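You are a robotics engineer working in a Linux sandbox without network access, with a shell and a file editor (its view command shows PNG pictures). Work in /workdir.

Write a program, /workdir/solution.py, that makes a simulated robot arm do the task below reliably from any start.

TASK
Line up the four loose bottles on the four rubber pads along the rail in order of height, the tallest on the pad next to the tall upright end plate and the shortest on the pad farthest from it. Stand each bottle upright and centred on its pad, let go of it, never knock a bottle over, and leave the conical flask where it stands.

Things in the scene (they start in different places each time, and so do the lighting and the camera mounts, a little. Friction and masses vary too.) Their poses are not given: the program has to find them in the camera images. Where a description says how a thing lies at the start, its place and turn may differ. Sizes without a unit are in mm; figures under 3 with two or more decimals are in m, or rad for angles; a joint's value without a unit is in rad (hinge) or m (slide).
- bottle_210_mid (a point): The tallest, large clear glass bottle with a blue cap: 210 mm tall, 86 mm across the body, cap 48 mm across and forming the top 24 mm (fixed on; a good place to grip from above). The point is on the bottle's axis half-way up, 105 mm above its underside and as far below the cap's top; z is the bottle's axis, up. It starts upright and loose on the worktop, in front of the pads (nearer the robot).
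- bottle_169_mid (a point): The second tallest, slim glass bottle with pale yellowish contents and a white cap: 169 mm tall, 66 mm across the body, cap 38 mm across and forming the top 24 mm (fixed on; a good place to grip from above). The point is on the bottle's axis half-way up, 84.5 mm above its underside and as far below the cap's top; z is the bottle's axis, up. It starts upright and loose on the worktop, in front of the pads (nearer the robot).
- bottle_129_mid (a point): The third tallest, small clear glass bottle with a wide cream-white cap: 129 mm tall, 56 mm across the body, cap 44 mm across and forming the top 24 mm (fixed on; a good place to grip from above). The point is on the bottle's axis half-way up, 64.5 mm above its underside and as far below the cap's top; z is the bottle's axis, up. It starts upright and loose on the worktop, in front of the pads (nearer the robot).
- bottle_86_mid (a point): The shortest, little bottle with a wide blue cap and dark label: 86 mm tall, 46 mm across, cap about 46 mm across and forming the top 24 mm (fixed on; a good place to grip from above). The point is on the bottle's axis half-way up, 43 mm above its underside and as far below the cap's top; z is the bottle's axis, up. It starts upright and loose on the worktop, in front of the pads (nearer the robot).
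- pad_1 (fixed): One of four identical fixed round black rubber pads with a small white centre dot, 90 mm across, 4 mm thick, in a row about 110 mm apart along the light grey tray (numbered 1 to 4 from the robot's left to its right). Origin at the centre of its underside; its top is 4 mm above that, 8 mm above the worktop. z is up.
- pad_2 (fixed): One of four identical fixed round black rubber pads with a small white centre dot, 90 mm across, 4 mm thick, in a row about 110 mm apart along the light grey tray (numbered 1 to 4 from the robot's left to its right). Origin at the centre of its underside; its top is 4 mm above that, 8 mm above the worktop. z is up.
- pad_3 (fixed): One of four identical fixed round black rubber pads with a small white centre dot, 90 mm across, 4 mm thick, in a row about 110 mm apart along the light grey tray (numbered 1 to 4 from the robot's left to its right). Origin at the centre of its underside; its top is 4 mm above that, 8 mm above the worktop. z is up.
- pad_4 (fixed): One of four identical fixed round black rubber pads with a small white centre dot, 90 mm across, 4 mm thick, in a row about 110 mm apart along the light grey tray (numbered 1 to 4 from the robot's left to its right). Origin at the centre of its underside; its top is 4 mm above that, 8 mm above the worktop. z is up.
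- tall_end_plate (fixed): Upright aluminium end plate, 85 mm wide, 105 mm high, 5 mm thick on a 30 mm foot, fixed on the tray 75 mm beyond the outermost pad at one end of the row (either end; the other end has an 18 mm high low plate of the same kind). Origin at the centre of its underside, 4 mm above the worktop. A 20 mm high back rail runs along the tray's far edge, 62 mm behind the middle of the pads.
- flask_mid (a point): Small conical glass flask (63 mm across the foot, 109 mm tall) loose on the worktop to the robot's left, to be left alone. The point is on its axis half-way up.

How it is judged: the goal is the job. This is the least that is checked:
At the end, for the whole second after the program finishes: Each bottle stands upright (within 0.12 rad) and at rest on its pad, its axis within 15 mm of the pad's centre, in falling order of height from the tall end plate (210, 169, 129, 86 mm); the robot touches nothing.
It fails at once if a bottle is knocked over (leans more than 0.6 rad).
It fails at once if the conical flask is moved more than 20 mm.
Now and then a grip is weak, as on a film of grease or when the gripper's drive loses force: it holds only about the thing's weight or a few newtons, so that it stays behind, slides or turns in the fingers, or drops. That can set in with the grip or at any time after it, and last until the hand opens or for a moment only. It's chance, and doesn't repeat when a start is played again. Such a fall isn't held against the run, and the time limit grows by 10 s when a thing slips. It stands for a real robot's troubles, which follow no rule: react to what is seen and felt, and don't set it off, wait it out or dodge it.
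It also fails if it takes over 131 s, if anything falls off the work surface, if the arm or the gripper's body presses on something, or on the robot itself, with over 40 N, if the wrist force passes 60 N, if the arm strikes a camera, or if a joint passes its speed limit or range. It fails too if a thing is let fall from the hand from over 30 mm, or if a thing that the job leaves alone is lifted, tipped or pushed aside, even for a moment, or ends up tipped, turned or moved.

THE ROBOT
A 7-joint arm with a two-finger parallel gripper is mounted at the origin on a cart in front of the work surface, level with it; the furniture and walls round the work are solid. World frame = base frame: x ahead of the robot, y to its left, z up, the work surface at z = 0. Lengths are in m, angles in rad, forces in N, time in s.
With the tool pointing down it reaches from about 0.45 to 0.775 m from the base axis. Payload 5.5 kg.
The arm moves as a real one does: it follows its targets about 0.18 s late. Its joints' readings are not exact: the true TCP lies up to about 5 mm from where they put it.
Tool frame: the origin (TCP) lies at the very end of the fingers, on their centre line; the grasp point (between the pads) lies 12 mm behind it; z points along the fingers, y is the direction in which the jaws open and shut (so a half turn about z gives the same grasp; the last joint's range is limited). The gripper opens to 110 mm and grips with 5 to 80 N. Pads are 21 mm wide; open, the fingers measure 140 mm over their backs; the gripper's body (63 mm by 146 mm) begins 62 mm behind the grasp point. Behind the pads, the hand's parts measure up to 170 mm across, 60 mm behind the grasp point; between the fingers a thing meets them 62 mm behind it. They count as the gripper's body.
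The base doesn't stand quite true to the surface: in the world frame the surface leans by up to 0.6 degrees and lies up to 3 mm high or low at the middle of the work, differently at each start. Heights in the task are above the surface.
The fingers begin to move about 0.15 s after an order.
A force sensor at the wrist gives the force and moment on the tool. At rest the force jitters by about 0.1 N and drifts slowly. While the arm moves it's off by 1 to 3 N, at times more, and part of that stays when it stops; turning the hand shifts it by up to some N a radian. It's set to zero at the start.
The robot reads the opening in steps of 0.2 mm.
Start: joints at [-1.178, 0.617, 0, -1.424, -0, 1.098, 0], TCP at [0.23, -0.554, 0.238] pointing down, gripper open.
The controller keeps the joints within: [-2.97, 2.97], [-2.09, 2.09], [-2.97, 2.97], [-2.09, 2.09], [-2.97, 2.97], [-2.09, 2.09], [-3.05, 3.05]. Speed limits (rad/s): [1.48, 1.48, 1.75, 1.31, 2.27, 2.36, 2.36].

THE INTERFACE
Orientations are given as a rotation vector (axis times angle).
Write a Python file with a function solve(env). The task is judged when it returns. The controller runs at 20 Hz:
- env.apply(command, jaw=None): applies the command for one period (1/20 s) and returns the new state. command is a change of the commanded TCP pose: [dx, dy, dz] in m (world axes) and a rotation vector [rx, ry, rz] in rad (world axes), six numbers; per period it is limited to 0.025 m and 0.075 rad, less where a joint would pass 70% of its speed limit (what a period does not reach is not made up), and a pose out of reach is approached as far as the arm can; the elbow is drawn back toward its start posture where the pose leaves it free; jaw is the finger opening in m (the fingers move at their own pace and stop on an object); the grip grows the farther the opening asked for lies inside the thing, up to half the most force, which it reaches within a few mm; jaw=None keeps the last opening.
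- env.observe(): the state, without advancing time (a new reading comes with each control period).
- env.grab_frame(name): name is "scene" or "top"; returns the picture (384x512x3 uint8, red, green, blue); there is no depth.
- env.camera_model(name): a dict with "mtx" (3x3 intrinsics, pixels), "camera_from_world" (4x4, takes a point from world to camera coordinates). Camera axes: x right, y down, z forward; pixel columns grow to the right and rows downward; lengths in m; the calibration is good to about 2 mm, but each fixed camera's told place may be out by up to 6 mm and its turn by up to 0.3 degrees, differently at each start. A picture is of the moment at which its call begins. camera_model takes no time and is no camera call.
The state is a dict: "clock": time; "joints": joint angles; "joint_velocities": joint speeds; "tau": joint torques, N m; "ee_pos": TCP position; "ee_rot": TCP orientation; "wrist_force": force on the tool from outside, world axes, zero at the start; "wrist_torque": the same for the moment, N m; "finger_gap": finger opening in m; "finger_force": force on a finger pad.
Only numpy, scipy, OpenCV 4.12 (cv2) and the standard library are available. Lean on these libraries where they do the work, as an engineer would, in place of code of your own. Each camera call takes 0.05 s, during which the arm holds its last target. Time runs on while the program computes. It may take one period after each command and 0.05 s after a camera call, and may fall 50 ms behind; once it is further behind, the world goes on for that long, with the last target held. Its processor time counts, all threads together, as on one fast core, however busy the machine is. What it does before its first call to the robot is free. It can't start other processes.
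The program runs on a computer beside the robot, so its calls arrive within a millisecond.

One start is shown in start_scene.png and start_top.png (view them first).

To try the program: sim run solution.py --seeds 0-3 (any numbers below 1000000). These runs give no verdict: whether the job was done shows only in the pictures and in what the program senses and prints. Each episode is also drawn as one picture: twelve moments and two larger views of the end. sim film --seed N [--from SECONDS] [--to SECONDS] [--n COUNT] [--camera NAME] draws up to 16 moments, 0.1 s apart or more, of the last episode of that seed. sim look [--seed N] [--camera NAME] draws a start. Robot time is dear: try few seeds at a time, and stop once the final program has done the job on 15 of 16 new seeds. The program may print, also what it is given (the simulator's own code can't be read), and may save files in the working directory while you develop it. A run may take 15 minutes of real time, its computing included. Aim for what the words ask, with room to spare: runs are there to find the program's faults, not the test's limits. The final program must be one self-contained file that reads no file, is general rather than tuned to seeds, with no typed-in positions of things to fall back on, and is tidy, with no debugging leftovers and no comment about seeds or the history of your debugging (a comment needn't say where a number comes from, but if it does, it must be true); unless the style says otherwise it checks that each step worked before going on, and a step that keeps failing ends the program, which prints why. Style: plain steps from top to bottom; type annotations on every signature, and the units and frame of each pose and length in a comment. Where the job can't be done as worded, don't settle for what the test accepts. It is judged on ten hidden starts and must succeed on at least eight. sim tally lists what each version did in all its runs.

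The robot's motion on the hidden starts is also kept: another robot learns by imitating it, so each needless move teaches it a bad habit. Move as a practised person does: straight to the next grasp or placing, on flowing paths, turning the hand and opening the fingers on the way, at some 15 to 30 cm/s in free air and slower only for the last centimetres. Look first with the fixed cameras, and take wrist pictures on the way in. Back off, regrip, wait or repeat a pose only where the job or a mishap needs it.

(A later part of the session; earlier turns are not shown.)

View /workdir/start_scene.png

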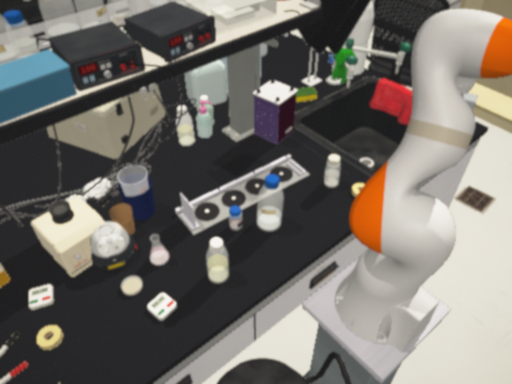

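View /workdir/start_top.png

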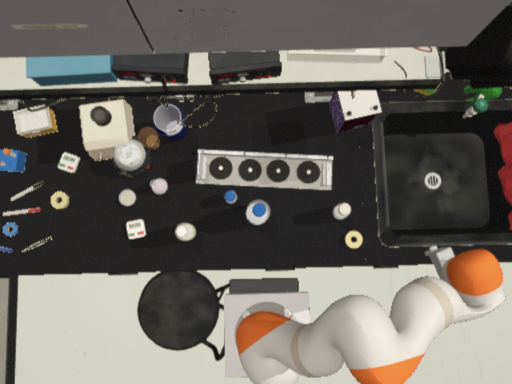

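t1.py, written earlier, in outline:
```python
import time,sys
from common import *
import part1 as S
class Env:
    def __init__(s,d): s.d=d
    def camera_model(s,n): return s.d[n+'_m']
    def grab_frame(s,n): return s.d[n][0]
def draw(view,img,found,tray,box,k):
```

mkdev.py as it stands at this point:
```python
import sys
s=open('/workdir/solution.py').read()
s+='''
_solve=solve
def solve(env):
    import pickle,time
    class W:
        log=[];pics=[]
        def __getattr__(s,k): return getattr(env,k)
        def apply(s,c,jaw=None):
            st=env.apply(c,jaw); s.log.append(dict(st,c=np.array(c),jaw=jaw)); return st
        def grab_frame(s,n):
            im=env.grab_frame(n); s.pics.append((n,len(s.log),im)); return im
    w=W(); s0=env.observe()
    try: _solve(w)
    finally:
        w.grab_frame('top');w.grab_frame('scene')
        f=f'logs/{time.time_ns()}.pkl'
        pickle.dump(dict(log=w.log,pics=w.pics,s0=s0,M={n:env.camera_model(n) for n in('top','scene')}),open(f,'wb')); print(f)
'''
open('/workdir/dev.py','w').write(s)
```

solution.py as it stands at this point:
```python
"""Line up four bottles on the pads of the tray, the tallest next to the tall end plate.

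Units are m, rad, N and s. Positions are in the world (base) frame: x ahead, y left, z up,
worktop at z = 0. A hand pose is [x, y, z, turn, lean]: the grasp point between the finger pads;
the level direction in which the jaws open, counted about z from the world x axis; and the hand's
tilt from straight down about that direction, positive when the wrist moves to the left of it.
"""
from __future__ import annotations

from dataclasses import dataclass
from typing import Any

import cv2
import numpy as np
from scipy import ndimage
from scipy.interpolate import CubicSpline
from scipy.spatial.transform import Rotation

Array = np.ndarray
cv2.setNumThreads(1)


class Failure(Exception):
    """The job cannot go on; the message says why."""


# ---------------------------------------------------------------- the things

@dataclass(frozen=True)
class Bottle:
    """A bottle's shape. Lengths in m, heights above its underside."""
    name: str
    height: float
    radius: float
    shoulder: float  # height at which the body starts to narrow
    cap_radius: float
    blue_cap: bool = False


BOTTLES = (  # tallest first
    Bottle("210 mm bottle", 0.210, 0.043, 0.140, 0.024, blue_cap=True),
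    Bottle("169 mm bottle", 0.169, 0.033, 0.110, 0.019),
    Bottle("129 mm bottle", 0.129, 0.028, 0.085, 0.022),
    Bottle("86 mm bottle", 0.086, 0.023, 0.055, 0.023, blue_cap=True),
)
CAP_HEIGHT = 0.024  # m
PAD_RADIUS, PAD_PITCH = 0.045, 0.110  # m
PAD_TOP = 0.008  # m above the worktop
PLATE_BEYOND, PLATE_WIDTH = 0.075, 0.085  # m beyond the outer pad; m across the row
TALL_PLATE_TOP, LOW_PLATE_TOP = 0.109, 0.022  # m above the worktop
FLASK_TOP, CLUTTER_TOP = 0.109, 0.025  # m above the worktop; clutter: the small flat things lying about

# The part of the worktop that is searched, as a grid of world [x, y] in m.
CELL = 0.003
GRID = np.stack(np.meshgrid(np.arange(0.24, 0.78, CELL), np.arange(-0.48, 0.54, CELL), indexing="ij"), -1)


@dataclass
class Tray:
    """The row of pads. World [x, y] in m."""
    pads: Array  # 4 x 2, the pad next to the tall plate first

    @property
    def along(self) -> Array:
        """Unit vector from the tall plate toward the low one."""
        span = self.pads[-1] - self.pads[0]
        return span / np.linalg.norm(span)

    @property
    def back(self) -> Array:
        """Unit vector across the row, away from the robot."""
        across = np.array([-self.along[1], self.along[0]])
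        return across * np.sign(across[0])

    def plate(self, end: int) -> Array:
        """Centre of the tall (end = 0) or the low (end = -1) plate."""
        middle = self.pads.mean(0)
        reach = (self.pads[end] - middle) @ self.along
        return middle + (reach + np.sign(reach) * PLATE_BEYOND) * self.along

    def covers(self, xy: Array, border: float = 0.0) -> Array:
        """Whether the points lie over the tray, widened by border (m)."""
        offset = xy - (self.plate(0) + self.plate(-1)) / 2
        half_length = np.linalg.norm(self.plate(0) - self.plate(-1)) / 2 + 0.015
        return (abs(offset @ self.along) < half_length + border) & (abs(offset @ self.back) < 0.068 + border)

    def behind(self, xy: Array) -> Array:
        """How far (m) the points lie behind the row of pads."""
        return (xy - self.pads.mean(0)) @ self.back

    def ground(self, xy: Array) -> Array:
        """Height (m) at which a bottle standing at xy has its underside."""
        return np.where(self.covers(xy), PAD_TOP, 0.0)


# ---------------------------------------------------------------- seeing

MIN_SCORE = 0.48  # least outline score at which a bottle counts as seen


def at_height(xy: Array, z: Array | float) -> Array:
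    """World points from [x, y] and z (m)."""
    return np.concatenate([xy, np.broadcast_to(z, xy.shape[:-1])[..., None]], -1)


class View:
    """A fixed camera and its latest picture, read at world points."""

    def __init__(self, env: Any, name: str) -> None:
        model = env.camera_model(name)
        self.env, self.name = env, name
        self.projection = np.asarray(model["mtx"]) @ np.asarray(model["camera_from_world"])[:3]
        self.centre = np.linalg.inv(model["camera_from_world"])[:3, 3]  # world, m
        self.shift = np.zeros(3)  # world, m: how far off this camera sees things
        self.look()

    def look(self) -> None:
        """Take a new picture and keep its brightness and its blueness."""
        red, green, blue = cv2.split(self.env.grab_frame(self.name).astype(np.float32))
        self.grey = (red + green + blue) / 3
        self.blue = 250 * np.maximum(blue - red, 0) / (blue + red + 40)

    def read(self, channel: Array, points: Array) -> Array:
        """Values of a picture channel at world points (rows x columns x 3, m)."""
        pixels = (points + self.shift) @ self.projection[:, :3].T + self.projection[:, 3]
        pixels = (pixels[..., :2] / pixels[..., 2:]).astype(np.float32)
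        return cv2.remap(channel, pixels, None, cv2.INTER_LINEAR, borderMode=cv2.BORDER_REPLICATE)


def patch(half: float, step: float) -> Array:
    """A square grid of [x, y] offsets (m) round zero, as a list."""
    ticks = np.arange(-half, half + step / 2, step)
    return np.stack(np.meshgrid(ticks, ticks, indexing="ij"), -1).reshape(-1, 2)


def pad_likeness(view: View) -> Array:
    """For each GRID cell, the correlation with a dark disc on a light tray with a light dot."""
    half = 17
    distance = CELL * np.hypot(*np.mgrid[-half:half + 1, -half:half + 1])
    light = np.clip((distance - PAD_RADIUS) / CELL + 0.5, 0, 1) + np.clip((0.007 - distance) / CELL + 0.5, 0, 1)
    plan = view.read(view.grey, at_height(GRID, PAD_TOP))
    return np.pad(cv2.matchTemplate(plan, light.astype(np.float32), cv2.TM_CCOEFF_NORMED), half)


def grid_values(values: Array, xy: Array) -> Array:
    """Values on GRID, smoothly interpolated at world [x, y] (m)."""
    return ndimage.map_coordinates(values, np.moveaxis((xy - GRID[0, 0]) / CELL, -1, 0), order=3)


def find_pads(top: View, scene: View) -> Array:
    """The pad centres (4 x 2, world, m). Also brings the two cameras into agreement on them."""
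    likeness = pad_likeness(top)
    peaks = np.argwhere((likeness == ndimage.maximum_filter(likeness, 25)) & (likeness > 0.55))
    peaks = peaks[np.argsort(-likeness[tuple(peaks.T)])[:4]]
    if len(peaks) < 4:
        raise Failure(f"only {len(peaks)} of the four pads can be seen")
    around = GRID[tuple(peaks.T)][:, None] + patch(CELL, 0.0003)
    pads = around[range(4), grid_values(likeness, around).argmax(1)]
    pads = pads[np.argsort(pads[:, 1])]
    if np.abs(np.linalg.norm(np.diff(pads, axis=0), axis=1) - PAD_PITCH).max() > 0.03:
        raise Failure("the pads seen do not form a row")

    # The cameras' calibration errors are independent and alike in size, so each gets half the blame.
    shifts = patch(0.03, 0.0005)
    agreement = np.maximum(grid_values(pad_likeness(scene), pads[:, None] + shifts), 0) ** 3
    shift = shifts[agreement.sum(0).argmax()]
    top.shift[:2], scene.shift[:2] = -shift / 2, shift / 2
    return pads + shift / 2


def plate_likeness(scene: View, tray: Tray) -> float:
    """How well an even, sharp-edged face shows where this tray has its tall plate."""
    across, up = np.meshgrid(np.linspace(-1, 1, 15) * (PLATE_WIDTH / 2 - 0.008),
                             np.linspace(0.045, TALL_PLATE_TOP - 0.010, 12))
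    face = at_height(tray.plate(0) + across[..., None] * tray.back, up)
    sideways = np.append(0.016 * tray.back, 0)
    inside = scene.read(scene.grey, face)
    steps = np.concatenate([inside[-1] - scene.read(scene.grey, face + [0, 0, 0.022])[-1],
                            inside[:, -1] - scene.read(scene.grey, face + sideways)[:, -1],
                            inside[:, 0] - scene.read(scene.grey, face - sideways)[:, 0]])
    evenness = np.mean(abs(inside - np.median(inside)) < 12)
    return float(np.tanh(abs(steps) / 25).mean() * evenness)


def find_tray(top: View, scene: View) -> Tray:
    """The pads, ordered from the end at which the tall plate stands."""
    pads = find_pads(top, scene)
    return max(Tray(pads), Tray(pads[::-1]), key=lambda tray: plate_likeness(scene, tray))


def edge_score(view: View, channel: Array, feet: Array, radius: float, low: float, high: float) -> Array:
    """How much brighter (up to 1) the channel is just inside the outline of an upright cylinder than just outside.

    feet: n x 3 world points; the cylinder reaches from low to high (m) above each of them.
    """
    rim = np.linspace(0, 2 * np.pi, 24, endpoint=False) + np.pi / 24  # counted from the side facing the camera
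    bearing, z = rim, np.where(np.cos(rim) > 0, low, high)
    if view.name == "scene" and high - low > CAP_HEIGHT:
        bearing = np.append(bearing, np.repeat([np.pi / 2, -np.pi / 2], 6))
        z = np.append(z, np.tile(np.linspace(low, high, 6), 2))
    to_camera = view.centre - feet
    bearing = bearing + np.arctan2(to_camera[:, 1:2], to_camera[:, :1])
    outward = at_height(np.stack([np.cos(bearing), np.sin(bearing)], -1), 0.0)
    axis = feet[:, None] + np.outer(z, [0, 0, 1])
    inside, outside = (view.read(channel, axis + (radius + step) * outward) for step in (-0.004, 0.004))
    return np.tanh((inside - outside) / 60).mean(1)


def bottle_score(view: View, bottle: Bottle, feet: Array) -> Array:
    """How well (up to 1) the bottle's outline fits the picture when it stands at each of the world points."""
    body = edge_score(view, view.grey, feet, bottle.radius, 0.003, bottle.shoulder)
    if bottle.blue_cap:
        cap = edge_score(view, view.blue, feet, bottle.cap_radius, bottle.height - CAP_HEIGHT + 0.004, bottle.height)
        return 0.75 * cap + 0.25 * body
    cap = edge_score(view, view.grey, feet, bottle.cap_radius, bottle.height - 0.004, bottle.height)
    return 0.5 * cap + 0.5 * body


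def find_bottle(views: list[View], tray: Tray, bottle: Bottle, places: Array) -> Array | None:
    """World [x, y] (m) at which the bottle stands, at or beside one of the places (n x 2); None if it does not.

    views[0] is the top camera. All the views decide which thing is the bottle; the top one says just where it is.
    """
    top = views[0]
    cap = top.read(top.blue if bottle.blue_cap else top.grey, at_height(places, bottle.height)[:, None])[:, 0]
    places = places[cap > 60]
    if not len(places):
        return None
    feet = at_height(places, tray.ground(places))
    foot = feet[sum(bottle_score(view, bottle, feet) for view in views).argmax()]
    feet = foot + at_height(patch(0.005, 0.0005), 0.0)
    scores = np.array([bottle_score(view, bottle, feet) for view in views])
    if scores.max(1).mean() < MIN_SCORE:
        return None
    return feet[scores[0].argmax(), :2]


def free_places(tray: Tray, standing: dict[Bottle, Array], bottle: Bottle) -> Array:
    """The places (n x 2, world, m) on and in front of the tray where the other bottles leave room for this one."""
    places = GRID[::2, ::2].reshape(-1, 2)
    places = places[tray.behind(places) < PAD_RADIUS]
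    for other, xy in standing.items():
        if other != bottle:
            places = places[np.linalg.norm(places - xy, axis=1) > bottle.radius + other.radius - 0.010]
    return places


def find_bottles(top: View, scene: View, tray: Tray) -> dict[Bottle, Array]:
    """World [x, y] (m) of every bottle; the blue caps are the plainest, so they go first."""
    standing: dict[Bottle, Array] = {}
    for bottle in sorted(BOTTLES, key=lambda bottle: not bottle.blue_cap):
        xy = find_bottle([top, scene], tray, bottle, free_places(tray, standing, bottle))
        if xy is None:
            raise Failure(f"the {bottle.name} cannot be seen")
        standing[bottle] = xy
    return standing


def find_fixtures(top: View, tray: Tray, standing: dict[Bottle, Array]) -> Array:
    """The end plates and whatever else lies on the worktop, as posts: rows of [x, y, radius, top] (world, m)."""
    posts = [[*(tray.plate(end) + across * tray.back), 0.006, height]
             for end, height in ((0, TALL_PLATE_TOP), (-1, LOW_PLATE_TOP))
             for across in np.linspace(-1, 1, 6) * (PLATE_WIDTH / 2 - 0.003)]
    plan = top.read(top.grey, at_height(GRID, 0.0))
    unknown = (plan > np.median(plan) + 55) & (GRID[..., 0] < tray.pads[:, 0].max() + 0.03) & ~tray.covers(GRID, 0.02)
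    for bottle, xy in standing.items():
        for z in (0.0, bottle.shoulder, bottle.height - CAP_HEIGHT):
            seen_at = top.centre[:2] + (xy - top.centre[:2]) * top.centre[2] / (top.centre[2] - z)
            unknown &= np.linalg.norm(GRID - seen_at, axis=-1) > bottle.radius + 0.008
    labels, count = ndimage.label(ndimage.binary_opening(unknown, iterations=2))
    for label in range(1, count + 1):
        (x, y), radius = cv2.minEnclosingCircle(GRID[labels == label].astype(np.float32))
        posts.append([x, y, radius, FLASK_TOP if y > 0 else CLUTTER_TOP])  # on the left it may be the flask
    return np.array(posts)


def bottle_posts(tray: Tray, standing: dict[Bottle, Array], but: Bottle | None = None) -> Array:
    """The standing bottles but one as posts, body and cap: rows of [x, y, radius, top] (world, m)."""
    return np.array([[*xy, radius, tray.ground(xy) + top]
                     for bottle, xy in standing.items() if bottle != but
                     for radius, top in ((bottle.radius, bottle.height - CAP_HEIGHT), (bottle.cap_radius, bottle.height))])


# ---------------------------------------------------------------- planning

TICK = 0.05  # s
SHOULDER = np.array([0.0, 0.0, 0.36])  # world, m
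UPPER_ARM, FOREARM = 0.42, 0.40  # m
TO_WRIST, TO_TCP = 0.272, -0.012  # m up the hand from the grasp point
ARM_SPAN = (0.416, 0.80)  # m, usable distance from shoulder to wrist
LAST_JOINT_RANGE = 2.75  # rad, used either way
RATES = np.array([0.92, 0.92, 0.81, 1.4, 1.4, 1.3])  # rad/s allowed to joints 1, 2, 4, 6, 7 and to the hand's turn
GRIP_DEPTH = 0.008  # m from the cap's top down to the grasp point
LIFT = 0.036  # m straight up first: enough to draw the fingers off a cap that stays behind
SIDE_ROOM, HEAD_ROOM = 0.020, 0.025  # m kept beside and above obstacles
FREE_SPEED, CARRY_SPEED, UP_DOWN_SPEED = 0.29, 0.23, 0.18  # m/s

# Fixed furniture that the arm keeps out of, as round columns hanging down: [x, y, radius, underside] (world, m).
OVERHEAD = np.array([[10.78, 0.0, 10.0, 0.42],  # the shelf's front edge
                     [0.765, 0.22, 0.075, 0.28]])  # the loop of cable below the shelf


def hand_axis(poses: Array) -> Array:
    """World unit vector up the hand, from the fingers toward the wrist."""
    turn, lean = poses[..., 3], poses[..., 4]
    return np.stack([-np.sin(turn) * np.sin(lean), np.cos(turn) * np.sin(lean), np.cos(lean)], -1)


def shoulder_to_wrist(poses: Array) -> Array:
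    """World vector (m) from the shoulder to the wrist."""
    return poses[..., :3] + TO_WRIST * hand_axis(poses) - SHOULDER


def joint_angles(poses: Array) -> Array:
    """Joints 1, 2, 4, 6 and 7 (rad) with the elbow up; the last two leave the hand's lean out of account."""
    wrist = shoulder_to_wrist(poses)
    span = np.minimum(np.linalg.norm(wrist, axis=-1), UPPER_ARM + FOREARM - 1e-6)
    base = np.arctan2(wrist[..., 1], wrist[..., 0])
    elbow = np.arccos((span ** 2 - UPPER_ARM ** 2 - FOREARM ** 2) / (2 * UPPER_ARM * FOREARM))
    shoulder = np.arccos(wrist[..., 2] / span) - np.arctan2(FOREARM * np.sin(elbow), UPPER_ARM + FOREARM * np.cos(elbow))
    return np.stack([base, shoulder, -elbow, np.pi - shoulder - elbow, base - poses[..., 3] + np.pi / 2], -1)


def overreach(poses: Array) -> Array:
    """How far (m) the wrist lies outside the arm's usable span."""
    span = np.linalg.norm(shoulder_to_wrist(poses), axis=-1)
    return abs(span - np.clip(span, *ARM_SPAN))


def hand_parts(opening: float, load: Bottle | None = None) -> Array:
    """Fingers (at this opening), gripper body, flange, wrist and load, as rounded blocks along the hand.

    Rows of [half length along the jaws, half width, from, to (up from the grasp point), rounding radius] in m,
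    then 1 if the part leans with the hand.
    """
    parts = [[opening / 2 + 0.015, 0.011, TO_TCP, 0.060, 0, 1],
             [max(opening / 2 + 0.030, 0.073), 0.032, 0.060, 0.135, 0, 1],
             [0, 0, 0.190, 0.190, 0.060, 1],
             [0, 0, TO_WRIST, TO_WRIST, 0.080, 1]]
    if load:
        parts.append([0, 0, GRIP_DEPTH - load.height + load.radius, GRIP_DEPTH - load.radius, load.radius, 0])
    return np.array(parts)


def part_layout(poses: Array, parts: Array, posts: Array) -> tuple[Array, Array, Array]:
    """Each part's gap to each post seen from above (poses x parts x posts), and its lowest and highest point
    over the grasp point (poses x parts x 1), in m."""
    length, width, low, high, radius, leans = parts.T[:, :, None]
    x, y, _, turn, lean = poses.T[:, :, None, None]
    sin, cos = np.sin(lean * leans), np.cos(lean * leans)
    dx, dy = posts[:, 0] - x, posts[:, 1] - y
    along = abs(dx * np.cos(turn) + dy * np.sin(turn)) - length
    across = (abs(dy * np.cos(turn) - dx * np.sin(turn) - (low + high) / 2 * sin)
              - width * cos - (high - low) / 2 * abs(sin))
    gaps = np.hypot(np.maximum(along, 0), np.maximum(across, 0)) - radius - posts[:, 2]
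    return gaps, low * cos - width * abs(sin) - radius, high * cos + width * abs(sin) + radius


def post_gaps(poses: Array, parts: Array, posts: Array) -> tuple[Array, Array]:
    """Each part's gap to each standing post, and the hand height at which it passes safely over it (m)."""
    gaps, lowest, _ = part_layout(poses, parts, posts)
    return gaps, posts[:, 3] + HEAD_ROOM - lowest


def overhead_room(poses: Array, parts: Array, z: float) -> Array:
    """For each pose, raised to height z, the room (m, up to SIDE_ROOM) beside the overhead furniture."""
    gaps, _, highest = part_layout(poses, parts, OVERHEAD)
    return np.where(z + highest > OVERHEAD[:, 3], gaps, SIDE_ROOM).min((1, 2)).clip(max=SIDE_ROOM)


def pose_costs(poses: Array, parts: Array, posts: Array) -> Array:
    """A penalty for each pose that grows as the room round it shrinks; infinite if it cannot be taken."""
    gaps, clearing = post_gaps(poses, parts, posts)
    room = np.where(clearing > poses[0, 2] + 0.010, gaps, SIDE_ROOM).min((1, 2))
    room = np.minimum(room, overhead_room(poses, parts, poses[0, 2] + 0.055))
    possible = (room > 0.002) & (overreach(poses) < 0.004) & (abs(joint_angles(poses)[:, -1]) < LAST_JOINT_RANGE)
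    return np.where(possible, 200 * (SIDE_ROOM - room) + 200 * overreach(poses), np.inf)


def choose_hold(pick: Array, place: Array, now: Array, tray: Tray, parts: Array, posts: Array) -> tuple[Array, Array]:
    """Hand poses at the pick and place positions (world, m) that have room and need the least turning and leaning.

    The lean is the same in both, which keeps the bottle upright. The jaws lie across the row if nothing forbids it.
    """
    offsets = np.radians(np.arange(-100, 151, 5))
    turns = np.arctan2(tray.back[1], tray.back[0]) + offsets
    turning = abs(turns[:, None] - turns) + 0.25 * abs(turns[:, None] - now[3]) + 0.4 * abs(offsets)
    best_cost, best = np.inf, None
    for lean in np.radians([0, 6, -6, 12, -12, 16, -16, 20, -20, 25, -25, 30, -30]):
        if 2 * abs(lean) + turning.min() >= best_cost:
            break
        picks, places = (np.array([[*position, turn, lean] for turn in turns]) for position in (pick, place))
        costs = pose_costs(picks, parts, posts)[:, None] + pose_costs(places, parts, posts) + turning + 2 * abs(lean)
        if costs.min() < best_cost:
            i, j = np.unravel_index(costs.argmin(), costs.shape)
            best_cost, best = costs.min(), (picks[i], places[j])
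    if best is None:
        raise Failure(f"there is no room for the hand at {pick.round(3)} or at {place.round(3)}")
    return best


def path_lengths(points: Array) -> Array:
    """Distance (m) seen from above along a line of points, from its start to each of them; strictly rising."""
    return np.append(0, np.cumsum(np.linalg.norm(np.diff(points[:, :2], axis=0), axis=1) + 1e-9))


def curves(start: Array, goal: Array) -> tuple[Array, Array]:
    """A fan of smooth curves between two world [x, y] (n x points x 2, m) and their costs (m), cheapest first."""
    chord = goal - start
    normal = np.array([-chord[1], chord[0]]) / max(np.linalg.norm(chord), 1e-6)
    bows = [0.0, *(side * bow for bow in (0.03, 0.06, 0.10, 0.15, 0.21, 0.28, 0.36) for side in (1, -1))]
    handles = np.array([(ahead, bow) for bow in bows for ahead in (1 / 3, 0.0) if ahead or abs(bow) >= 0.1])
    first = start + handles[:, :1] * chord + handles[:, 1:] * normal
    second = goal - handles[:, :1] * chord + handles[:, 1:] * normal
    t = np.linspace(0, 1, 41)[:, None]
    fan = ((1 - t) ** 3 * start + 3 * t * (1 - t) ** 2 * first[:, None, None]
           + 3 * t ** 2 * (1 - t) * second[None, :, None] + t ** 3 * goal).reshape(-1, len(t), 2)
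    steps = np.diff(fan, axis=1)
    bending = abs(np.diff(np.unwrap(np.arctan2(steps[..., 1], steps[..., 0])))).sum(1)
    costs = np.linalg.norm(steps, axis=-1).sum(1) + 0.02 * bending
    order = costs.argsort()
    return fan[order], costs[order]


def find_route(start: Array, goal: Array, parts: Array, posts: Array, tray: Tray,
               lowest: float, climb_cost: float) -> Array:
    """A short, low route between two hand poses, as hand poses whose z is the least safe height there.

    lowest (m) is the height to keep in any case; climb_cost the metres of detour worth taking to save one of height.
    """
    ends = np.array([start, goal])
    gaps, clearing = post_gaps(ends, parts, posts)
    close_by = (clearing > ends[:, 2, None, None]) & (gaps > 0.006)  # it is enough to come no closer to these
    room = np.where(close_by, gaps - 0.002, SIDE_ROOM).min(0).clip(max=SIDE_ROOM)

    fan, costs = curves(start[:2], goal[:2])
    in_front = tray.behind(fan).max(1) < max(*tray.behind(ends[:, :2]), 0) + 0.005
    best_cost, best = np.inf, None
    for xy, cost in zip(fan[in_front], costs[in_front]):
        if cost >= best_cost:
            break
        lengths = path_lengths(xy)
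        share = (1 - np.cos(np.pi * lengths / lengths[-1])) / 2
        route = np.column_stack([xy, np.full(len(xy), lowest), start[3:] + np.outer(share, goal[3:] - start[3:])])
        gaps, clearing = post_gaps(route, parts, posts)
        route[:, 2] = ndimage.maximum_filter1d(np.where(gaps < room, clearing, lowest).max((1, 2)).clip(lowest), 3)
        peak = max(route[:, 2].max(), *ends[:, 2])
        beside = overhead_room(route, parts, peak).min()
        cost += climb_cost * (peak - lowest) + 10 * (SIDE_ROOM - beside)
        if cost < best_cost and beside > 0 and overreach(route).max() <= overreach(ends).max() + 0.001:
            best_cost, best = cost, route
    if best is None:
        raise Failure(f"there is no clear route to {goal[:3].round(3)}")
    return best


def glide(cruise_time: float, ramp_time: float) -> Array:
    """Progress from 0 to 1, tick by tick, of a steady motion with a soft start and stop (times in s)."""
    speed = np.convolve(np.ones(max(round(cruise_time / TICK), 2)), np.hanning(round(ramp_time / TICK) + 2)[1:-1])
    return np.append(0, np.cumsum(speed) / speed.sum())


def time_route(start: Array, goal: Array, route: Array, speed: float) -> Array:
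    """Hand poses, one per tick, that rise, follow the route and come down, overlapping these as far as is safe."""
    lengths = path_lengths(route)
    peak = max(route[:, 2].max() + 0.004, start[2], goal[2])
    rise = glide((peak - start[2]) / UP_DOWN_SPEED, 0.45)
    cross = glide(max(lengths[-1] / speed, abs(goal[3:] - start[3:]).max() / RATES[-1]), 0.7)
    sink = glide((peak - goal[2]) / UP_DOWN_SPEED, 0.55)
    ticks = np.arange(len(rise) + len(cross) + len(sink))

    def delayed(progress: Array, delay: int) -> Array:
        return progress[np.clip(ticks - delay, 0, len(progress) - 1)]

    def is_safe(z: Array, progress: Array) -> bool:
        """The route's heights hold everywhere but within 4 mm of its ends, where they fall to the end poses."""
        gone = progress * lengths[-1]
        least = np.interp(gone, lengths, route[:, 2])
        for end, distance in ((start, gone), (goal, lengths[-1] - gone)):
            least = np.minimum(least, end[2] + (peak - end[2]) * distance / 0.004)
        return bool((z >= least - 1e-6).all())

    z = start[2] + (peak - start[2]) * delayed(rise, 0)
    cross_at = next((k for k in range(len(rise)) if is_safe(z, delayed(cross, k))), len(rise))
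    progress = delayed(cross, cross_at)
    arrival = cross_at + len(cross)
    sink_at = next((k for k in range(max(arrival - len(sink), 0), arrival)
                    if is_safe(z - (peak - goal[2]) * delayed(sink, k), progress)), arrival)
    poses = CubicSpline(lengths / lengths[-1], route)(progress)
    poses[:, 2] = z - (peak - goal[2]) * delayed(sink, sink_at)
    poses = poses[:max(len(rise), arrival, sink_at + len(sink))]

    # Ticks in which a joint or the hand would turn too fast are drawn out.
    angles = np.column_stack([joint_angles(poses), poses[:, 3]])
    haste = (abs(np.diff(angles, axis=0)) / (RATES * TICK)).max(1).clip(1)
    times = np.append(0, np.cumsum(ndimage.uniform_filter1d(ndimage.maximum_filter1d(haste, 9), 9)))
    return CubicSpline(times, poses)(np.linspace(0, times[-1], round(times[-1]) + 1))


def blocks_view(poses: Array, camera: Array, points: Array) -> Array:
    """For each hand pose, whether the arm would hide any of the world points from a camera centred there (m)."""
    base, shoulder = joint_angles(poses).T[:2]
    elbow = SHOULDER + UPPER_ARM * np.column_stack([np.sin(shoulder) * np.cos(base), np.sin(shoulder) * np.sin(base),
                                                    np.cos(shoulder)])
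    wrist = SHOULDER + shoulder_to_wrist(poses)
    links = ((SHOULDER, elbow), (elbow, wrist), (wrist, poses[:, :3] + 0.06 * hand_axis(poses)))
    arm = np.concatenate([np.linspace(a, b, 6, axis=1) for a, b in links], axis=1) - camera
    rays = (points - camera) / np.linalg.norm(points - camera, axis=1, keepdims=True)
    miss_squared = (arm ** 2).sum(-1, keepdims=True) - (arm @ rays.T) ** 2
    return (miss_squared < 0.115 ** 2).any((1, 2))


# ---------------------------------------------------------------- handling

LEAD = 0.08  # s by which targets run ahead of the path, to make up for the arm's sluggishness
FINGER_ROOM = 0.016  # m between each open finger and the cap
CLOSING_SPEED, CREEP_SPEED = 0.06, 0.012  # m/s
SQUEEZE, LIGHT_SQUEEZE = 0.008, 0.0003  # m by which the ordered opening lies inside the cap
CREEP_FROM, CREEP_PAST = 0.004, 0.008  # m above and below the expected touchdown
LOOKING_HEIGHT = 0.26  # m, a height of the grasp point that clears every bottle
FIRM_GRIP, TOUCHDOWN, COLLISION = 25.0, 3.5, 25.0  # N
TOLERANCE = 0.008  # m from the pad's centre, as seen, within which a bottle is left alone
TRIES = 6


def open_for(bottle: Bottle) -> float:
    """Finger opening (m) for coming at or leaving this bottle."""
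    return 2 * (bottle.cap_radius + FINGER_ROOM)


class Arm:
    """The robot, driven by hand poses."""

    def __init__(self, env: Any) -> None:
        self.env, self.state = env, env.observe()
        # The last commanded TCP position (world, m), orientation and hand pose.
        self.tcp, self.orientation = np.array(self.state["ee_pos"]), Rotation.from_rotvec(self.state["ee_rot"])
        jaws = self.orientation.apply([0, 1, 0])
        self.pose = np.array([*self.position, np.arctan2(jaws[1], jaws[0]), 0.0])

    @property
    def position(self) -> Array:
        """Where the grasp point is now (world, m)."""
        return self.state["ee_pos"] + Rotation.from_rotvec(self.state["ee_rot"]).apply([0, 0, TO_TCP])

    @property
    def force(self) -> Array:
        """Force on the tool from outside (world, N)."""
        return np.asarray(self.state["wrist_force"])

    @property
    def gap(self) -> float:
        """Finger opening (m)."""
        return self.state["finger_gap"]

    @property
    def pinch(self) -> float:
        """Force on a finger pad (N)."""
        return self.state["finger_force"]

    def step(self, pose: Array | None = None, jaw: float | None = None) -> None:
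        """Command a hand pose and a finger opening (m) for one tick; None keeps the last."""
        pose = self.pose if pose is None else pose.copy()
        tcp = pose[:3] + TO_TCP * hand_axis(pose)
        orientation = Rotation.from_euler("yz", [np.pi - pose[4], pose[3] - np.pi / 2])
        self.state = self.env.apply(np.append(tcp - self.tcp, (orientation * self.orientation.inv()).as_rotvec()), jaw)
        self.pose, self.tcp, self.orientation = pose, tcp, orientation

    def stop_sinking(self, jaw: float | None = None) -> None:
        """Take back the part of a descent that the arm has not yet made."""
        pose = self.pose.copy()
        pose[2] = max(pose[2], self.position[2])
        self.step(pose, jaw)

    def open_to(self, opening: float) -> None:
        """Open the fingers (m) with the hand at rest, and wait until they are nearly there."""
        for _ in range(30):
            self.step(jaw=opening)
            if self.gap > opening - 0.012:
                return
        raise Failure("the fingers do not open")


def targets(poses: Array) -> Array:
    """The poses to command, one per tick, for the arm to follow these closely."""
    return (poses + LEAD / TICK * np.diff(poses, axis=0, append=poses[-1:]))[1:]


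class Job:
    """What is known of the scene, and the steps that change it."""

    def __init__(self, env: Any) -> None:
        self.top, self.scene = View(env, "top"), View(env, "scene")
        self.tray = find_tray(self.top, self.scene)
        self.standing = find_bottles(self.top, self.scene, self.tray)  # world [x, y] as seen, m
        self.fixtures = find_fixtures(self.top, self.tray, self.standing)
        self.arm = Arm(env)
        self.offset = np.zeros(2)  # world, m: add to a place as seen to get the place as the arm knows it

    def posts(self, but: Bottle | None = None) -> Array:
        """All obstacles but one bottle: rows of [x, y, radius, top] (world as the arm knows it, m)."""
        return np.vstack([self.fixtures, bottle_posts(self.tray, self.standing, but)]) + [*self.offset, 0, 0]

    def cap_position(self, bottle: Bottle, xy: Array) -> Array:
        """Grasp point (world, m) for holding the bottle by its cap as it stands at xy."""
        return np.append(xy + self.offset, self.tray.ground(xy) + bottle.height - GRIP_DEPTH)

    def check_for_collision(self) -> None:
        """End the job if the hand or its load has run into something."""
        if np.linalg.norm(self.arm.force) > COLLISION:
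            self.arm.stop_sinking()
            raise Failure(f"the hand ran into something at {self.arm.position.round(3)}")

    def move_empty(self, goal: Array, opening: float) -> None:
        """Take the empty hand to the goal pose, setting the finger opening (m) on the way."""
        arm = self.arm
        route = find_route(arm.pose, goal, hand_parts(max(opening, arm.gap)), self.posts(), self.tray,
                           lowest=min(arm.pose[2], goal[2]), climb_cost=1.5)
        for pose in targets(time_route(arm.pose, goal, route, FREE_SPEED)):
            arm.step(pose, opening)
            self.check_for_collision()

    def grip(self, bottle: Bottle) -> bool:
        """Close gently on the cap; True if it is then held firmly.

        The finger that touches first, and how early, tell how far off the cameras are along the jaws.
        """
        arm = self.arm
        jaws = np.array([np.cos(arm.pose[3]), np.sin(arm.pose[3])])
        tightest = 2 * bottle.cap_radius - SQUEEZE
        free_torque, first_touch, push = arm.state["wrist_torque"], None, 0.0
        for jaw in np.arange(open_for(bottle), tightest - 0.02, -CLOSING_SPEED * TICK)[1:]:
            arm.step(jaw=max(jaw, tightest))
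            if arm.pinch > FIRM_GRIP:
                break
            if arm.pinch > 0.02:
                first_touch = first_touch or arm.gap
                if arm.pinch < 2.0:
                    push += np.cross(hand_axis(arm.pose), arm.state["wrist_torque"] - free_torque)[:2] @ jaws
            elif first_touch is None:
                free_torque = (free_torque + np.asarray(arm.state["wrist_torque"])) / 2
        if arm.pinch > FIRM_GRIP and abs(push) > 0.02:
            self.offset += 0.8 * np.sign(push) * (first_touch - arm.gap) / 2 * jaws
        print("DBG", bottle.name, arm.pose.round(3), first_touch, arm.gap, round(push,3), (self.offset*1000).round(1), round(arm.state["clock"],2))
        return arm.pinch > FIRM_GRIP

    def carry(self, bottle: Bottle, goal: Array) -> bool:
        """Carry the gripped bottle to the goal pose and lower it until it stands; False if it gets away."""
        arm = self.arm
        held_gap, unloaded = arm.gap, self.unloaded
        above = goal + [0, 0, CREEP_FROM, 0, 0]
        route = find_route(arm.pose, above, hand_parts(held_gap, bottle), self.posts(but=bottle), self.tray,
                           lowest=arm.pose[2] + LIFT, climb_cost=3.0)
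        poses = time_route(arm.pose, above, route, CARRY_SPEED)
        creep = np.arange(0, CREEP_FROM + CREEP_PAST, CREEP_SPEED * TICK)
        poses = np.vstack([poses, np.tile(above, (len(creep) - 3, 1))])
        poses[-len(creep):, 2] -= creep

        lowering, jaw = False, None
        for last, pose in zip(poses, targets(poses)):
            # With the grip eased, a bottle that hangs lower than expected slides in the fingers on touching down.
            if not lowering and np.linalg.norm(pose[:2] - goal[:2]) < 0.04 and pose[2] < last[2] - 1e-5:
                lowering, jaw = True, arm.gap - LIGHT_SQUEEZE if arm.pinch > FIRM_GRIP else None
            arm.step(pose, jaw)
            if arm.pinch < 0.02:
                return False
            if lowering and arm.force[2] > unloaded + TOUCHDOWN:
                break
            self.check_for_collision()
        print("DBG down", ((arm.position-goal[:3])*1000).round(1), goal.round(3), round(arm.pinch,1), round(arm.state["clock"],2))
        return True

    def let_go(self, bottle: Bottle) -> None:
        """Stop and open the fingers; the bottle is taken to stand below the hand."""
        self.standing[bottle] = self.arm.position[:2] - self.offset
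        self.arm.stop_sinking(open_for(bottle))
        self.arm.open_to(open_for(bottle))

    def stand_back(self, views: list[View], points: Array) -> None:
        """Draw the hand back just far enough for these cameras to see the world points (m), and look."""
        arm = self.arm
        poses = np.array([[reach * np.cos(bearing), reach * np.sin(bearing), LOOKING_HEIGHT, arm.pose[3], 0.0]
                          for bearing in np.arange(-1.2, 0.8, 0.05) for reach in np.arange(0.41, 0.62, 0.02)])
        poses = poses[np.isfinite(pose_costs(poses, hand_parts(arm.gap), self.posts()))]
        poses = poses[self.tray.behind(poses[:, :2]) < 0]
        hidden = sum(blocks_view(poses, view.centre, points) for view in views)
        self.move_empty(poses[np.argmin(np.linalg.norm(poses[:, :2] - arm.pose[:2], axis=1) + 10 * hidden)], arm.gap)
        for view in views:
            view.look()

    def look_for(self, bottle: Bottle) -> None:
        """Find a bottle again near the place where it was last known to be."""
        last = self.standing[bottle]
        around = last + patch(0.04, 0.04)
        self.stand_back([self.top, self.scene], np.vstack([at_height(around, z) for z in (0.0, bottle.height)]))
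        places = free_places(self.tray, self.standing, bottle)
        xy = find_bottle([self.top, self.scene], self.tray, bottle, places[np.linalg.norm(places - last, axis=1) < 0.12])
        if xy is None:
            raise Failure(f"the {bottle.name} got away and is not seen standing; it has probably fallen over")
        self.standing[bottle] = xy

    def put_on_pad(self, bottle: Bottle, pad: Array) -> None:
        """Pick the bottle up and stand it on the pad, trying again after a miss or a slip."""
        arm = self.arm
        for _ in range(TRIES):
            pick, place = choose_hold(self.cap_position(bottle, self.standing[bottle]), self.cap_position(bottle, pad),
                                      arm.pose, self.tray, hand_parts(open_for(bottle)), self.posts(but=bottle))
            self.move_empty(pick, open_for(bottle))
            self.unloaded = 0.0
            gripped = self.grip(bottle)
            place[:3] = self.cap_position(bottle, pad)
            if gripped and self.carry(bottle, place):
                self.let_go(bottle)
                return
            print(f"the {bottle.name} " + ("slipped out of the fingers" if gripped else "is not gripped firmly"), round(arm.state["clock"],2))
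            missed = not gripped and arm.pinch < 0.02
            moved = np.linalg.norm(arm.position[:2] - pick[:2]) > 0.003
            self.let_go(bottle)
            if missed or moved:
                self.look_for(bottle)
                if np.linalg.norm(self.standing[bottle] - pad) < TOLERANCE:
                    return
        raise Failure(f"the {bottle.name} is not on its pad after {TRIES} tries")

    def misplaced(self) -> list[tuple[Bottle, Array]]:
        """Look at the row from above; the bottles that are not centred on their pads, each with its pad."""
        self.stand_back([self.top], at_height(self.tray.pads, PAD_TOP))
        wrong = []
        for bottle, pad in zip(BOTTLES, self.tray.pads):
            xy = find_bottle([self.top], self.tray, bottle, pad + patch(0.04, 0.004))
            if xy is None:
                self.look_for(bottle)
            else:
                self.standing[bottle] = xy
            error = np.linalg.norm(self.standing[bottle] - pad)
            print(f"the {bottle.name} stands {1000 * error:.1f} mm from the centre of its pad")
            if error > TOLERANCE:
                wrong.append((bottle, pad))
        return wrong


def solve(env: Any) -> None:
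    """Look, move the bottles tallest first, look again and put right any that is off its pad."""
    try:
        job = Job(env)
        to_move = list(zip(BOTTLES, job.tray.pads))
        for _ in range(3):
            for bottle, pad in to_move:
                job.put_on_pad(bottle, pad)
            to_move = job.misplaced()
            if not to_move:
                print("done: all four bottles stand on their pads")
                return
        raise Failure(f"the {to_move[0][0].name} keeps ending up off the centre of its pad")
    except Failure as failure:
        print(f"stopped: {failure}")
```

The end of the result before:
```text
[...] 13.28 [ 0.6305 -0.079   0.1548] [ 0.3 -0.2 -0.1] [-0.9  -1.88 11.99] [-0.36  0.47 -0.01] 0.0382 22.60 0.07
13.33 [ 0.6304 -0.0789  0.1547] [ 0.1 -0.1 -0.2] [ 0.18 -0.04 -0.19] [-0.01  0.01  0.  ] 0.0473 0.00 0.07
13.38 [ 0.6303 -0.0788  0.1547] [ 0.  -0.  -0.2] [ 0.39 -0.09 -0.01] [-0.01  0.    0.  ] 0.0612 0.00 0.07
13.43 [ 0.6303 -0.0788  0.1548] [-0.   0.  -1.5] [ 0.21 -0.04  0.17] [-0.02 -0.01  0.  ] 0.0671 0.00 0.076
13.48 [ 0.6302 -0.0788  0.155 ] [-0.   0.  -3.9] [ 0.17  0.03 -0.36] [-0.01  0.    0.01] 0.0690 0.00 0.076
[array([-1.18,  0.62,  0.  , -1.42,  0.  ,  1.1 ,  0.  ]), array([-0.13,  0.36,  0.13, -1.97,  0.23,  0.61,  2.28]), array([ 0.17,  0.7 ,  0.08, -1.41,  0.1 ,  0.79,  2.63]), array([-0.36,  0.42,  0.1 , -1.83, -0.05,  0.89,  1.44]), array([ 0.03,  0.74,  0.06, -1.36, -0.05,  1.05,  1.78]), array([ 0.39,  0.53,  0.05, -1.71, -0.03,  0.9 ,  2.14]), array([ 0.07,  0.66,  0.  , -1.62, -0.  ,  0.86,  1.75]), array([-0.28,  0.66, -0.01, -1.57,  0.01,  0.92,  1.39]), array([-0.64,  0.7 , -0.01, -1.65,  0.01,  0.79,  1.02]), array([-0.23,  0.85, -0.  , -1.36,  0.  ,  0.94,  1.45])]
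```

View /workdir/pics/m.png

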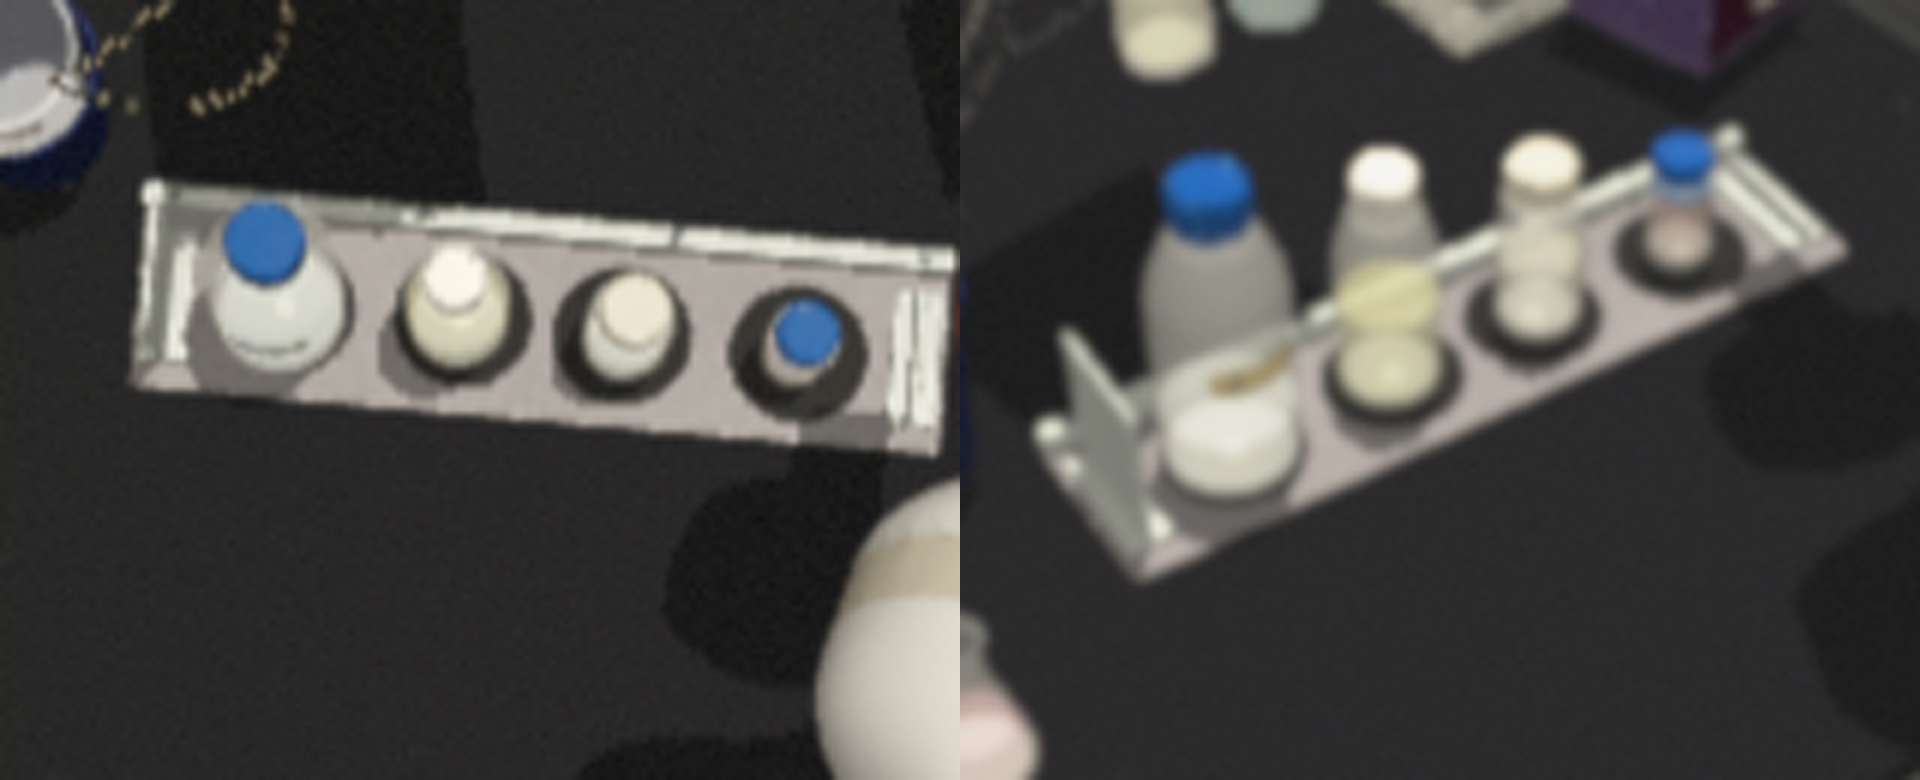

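```bash
cd /workdir; cat > t3.py <<'E'
from t1 import *
import solution as S, dataclasses as dc
R=[]
for d in D:
    e=Env(d);top,sc=S.View(e,'top'),S.View(e,'scene');tray=S.find_tray(top,sc);f=S.find_bottles(top,sc,tray)
    R.append([[S.bottle_score(top,dc.replace(b,cap_radius=b.cap_radius+k),S.at_height(f[b]+S.patch(.003,.001),0.)).max() for k in(-.005,-.004,-.003,-.002,-.001,0,.001,.002)] for b in S.BOTTLES])
print(np.mean(R,0))
E
python3 t3.py
python3 - <<'E'
s=open('solution.py').read()
s=s.replace("SQUEEZE, LIGHT_SQUEEZE = 0.008, 0.0003  # m by which the ordered opening lies inside the cap","SQUEEZE = 0.014  # m by which the ordered opening lies inside the cap")
s=s.replace("arm.gap - LIGHT_SQUEEZE if","arm.gap if")
s=s.replace("tightest - 0.02,","tightest - 0.012,")
s=s.replace("        held_gap, unloaded = arm.gap, self.unloaded\n","").replace("hand_parts(held_gap, bottle)","hand_parts(arm.gap, bottle)").replace("unloaded + TOUCHDOWN","TOUCHDOWN").replace("            self.unloaded = 0.0\n","")
s=s.replace("FIRM_GRIP, TOUCHDOWN, COLLISION = 25.0, 3.5, 25.0","FIRM_GRIP, TOUCHDOWN, COLLISION = 25.0, 4.0, 25.0")
s=s.replace("LOOKING_HEIGHT = 0.26  # m, a height of the grasp point that clears every bottle\n","").replace("LOOKING_HEIGHT","arm.pose[2] + 0.07")
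s=s.replace('''print(f"the {bottle.name} stands''','''print("DBG", ((self.standing[bottle] - pad)*1000).round(1), bottle_score(self.top,bottle,at_height(self.standing[bottle][None],PAD_TOP)).round(2))
            print(f"the {bottle.name} stands''')
open('solution.py','w').write(s)
E
python3 mkdev.py; sed 's/above = goal + \[0, 0, CREEP_FROM/above = goal + [0, 0, CREEP_FROM-0.014/' dev.py > dev_early.py; sim run dev_early.py --seeds 3
```

```text
[[0.822 0.858 0.874 0.875 0.861 0.83  0.767 0.665]
 [0.753 0.794 0.82  0.83  0.83  0.822 0.803 0.779]
 [0.811 0.842 0.861 0.871 0.873 0.869 0.854 0.829]
 [0.863 0.871 0.865 0.841 0.793 0.717 0.614 0.513]]
seed 3: stopped at 24.22 s: the force at the wrist passed 60 N (24.22 s, 0.07 s of it while the program computed)
  peaks (forces smoothed over 0.04 s; joint_speed as a share of its limit): {'wrist_N': 61.22, 'joint_speed': 0.6}
  printed:
    DBG 210 mm bottle [0.466 0.017 0.202 0.075 0.   ] 0.051646 0.046003999999999996 -0.137 [-2.3 -0.2] 4.12
    the 210 mm bottle slipped out of the fingers 4.47
    DBG 210 mm bottle [0.467 0.017 0.202 0.075 0.   ] 0.054683999999999996 0.046003999999999996 -0.421 [-5.7 -0.4] 6.33
    DBG down [ 0.1  0.  -1.7] [ 0.627 -0.182  0.21   0.075  0.   ] 21.5 8.53
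    DBG 169 mm bottle [ 0.465 -0.203  0.161  0.075  0.   ] 0.041664 0.037107 0.267 [-3.9 -0.3] 11.47
    DBG down [ 0.4 -0.1 -0.7] [ 0.622 -0.072  0.169  0.075  0.   ] 17.7 13.62
    DBG 129 mm bottle [0.488 0.206 0.121 0.075 0.   ] 0.044702 0.042315 -0.074 [-4.8 -0.4] 17.02
    DBG down [-0.   0.2 -1.9] [0.617 0.033 0.129 0.075 0.   ] 15.1 18.98
    DBG 86 mm bottle [ 0.496 -0.091  0.078  0.075  0.   ] None 0.037974999999999995 0.0 [-4.8 -0.4] 22.02
seed 3 drawn, picture: /workdir/pics/film_24_3.png
1 run
```

```bash
cd /workdir; sed -i 's/Bottle("86 mm bottle", 0.086, 0.023, 0.055, 0.023/Bottle("86 mm bottle", 0.086, 0.023, 0.055, 0.020/' solution.py; python3 mkdev.py; python3 - <<'E'
s=open('dev.py').read()
s=s.replace("            self.move_empty(pick,","            pick[2]+=0.012\n            self.move_empty(pick,")
s=s.replace("s.log.append(","(st['wrist_force'][2]>5 and print('F',round(st['clock'],2),st['ee_pos'][2].round(4),st['wrist_force'].round(1),round(st['finger_force'],1),round(st['finger_gap'],4))); s.log.append(")
open('dev_early.py','w').write(s)
E
sim run dev_early.py --seeds 3
```

```text
seed 3: ran (7.75 s, 0.1 s of it while the program computed)
  peaks (forces smoothed over 0.04 s; joint_speed as a share of its limit): {'wrist_N': 55.32, 'joint_speed': 0.43}
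  printed:
    F 4.2 0.2022 [-1.  -2.6 16.8] 15.2 0.0399
    F 4.25 0.2025 [-0.6 -3.  22.2] 21.3 0.0371
    F 4.3 0.2026 [-1.1 -3.2 23.7] 21.8 0.0354
    DBG 210 mm bottle [0.466 0.017 0.214 0.075 0.   ] 0.048608 0.035371 -0.291 [0. 0.] 4.3
    the 210 mm bottle is not gripped firmly 4.3
    F 4.35 0.2026 [-1.2 -3.2 23.3] 22.7 0.0349
    F 4.4 0.2027 [-0.9 -2.9 20.4] 20.0 0.0347
    F 4.45 0.2028 [-1.  -2.5 16.8] 16.6 0.0345
    F 4.5 0.2028 [-0.9 -2.1 12.1] 6.1 0.0436
    F 5.4 0.2029 [-1.1 -0.5 15.1] 7.6 0.0801
    F 5.45 0.2027 [-1.4 -0.5 19.3] 9.7 0.0801
    F 5.5 0.2026 [-1.7 -0.6 21.3] 10.8 0.0801
    F 5.55 0.2026 [-1.7 -0.9 24.5] 12.3 0.0781
    F 5.6 0.2026 [-1.9 -1.2 27.3] 13.7 0.0755
    F 5.65 0.2027 [-1.7 -1.3 29.6] 14.8 0.0725
    F 5.7 0.2027 [-1.8 -1.5 31.5] 15.8 0.0697
    F 5.75 0.2028 [-1.6 -1.8 33.3] 16.6 0.0666
    F 5.8 0.2028 [-1.4 -2.2 34.5] 17.3 0.0636
    F 5.85 0.2028 [-1.3 -2.4 35.7] 17.9 0.0605
    F 5.9 0.2029 [-1.3 -2.7 36.7] 18.4 0.0577
    F 5.95 0.2029 [-0.9 -3.2 37.5] 18.8 0.0547
    F 6.0 0.2029 [-0.9 -3.6 38. ] 19.1 0.0516
    F 6.05 0.203 [-0.6 -4.1 38.6] 19.3 0.0486
    F 6.1 0.203 [-0.7 -4.9 39.3] 19.7 0.0456
    F 6.15 0.203 [-3.4 -6.1 42. ] 21.1 0.0425
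    F 6.2 0.203 [-7.5 -6.6 48.2] 24.2 0.0397
    F 6.25 0.2031 [-8.8 -7.2 53.3] 26.7 0.0367
    DBG 210 mm bottle [0.467 0.017 0.214 0.075 0.   ] 0.08007299999999999 0.036673 0.0 [0. 0.] 6.25
    F 6.3 0.2032 [-9.  -7.4 55. ] 27.6 0.0349
    F 6.35 0.2033 [-7.6 -6.  45.2] 22.8 0.0345
    stopped: the hand ran into something at [0.467 0.017 0.215]
    logs/1799215580358906957.pkl
seed 3 drawn, picture: /workdir/pics/film_25_3.png
1 run
```

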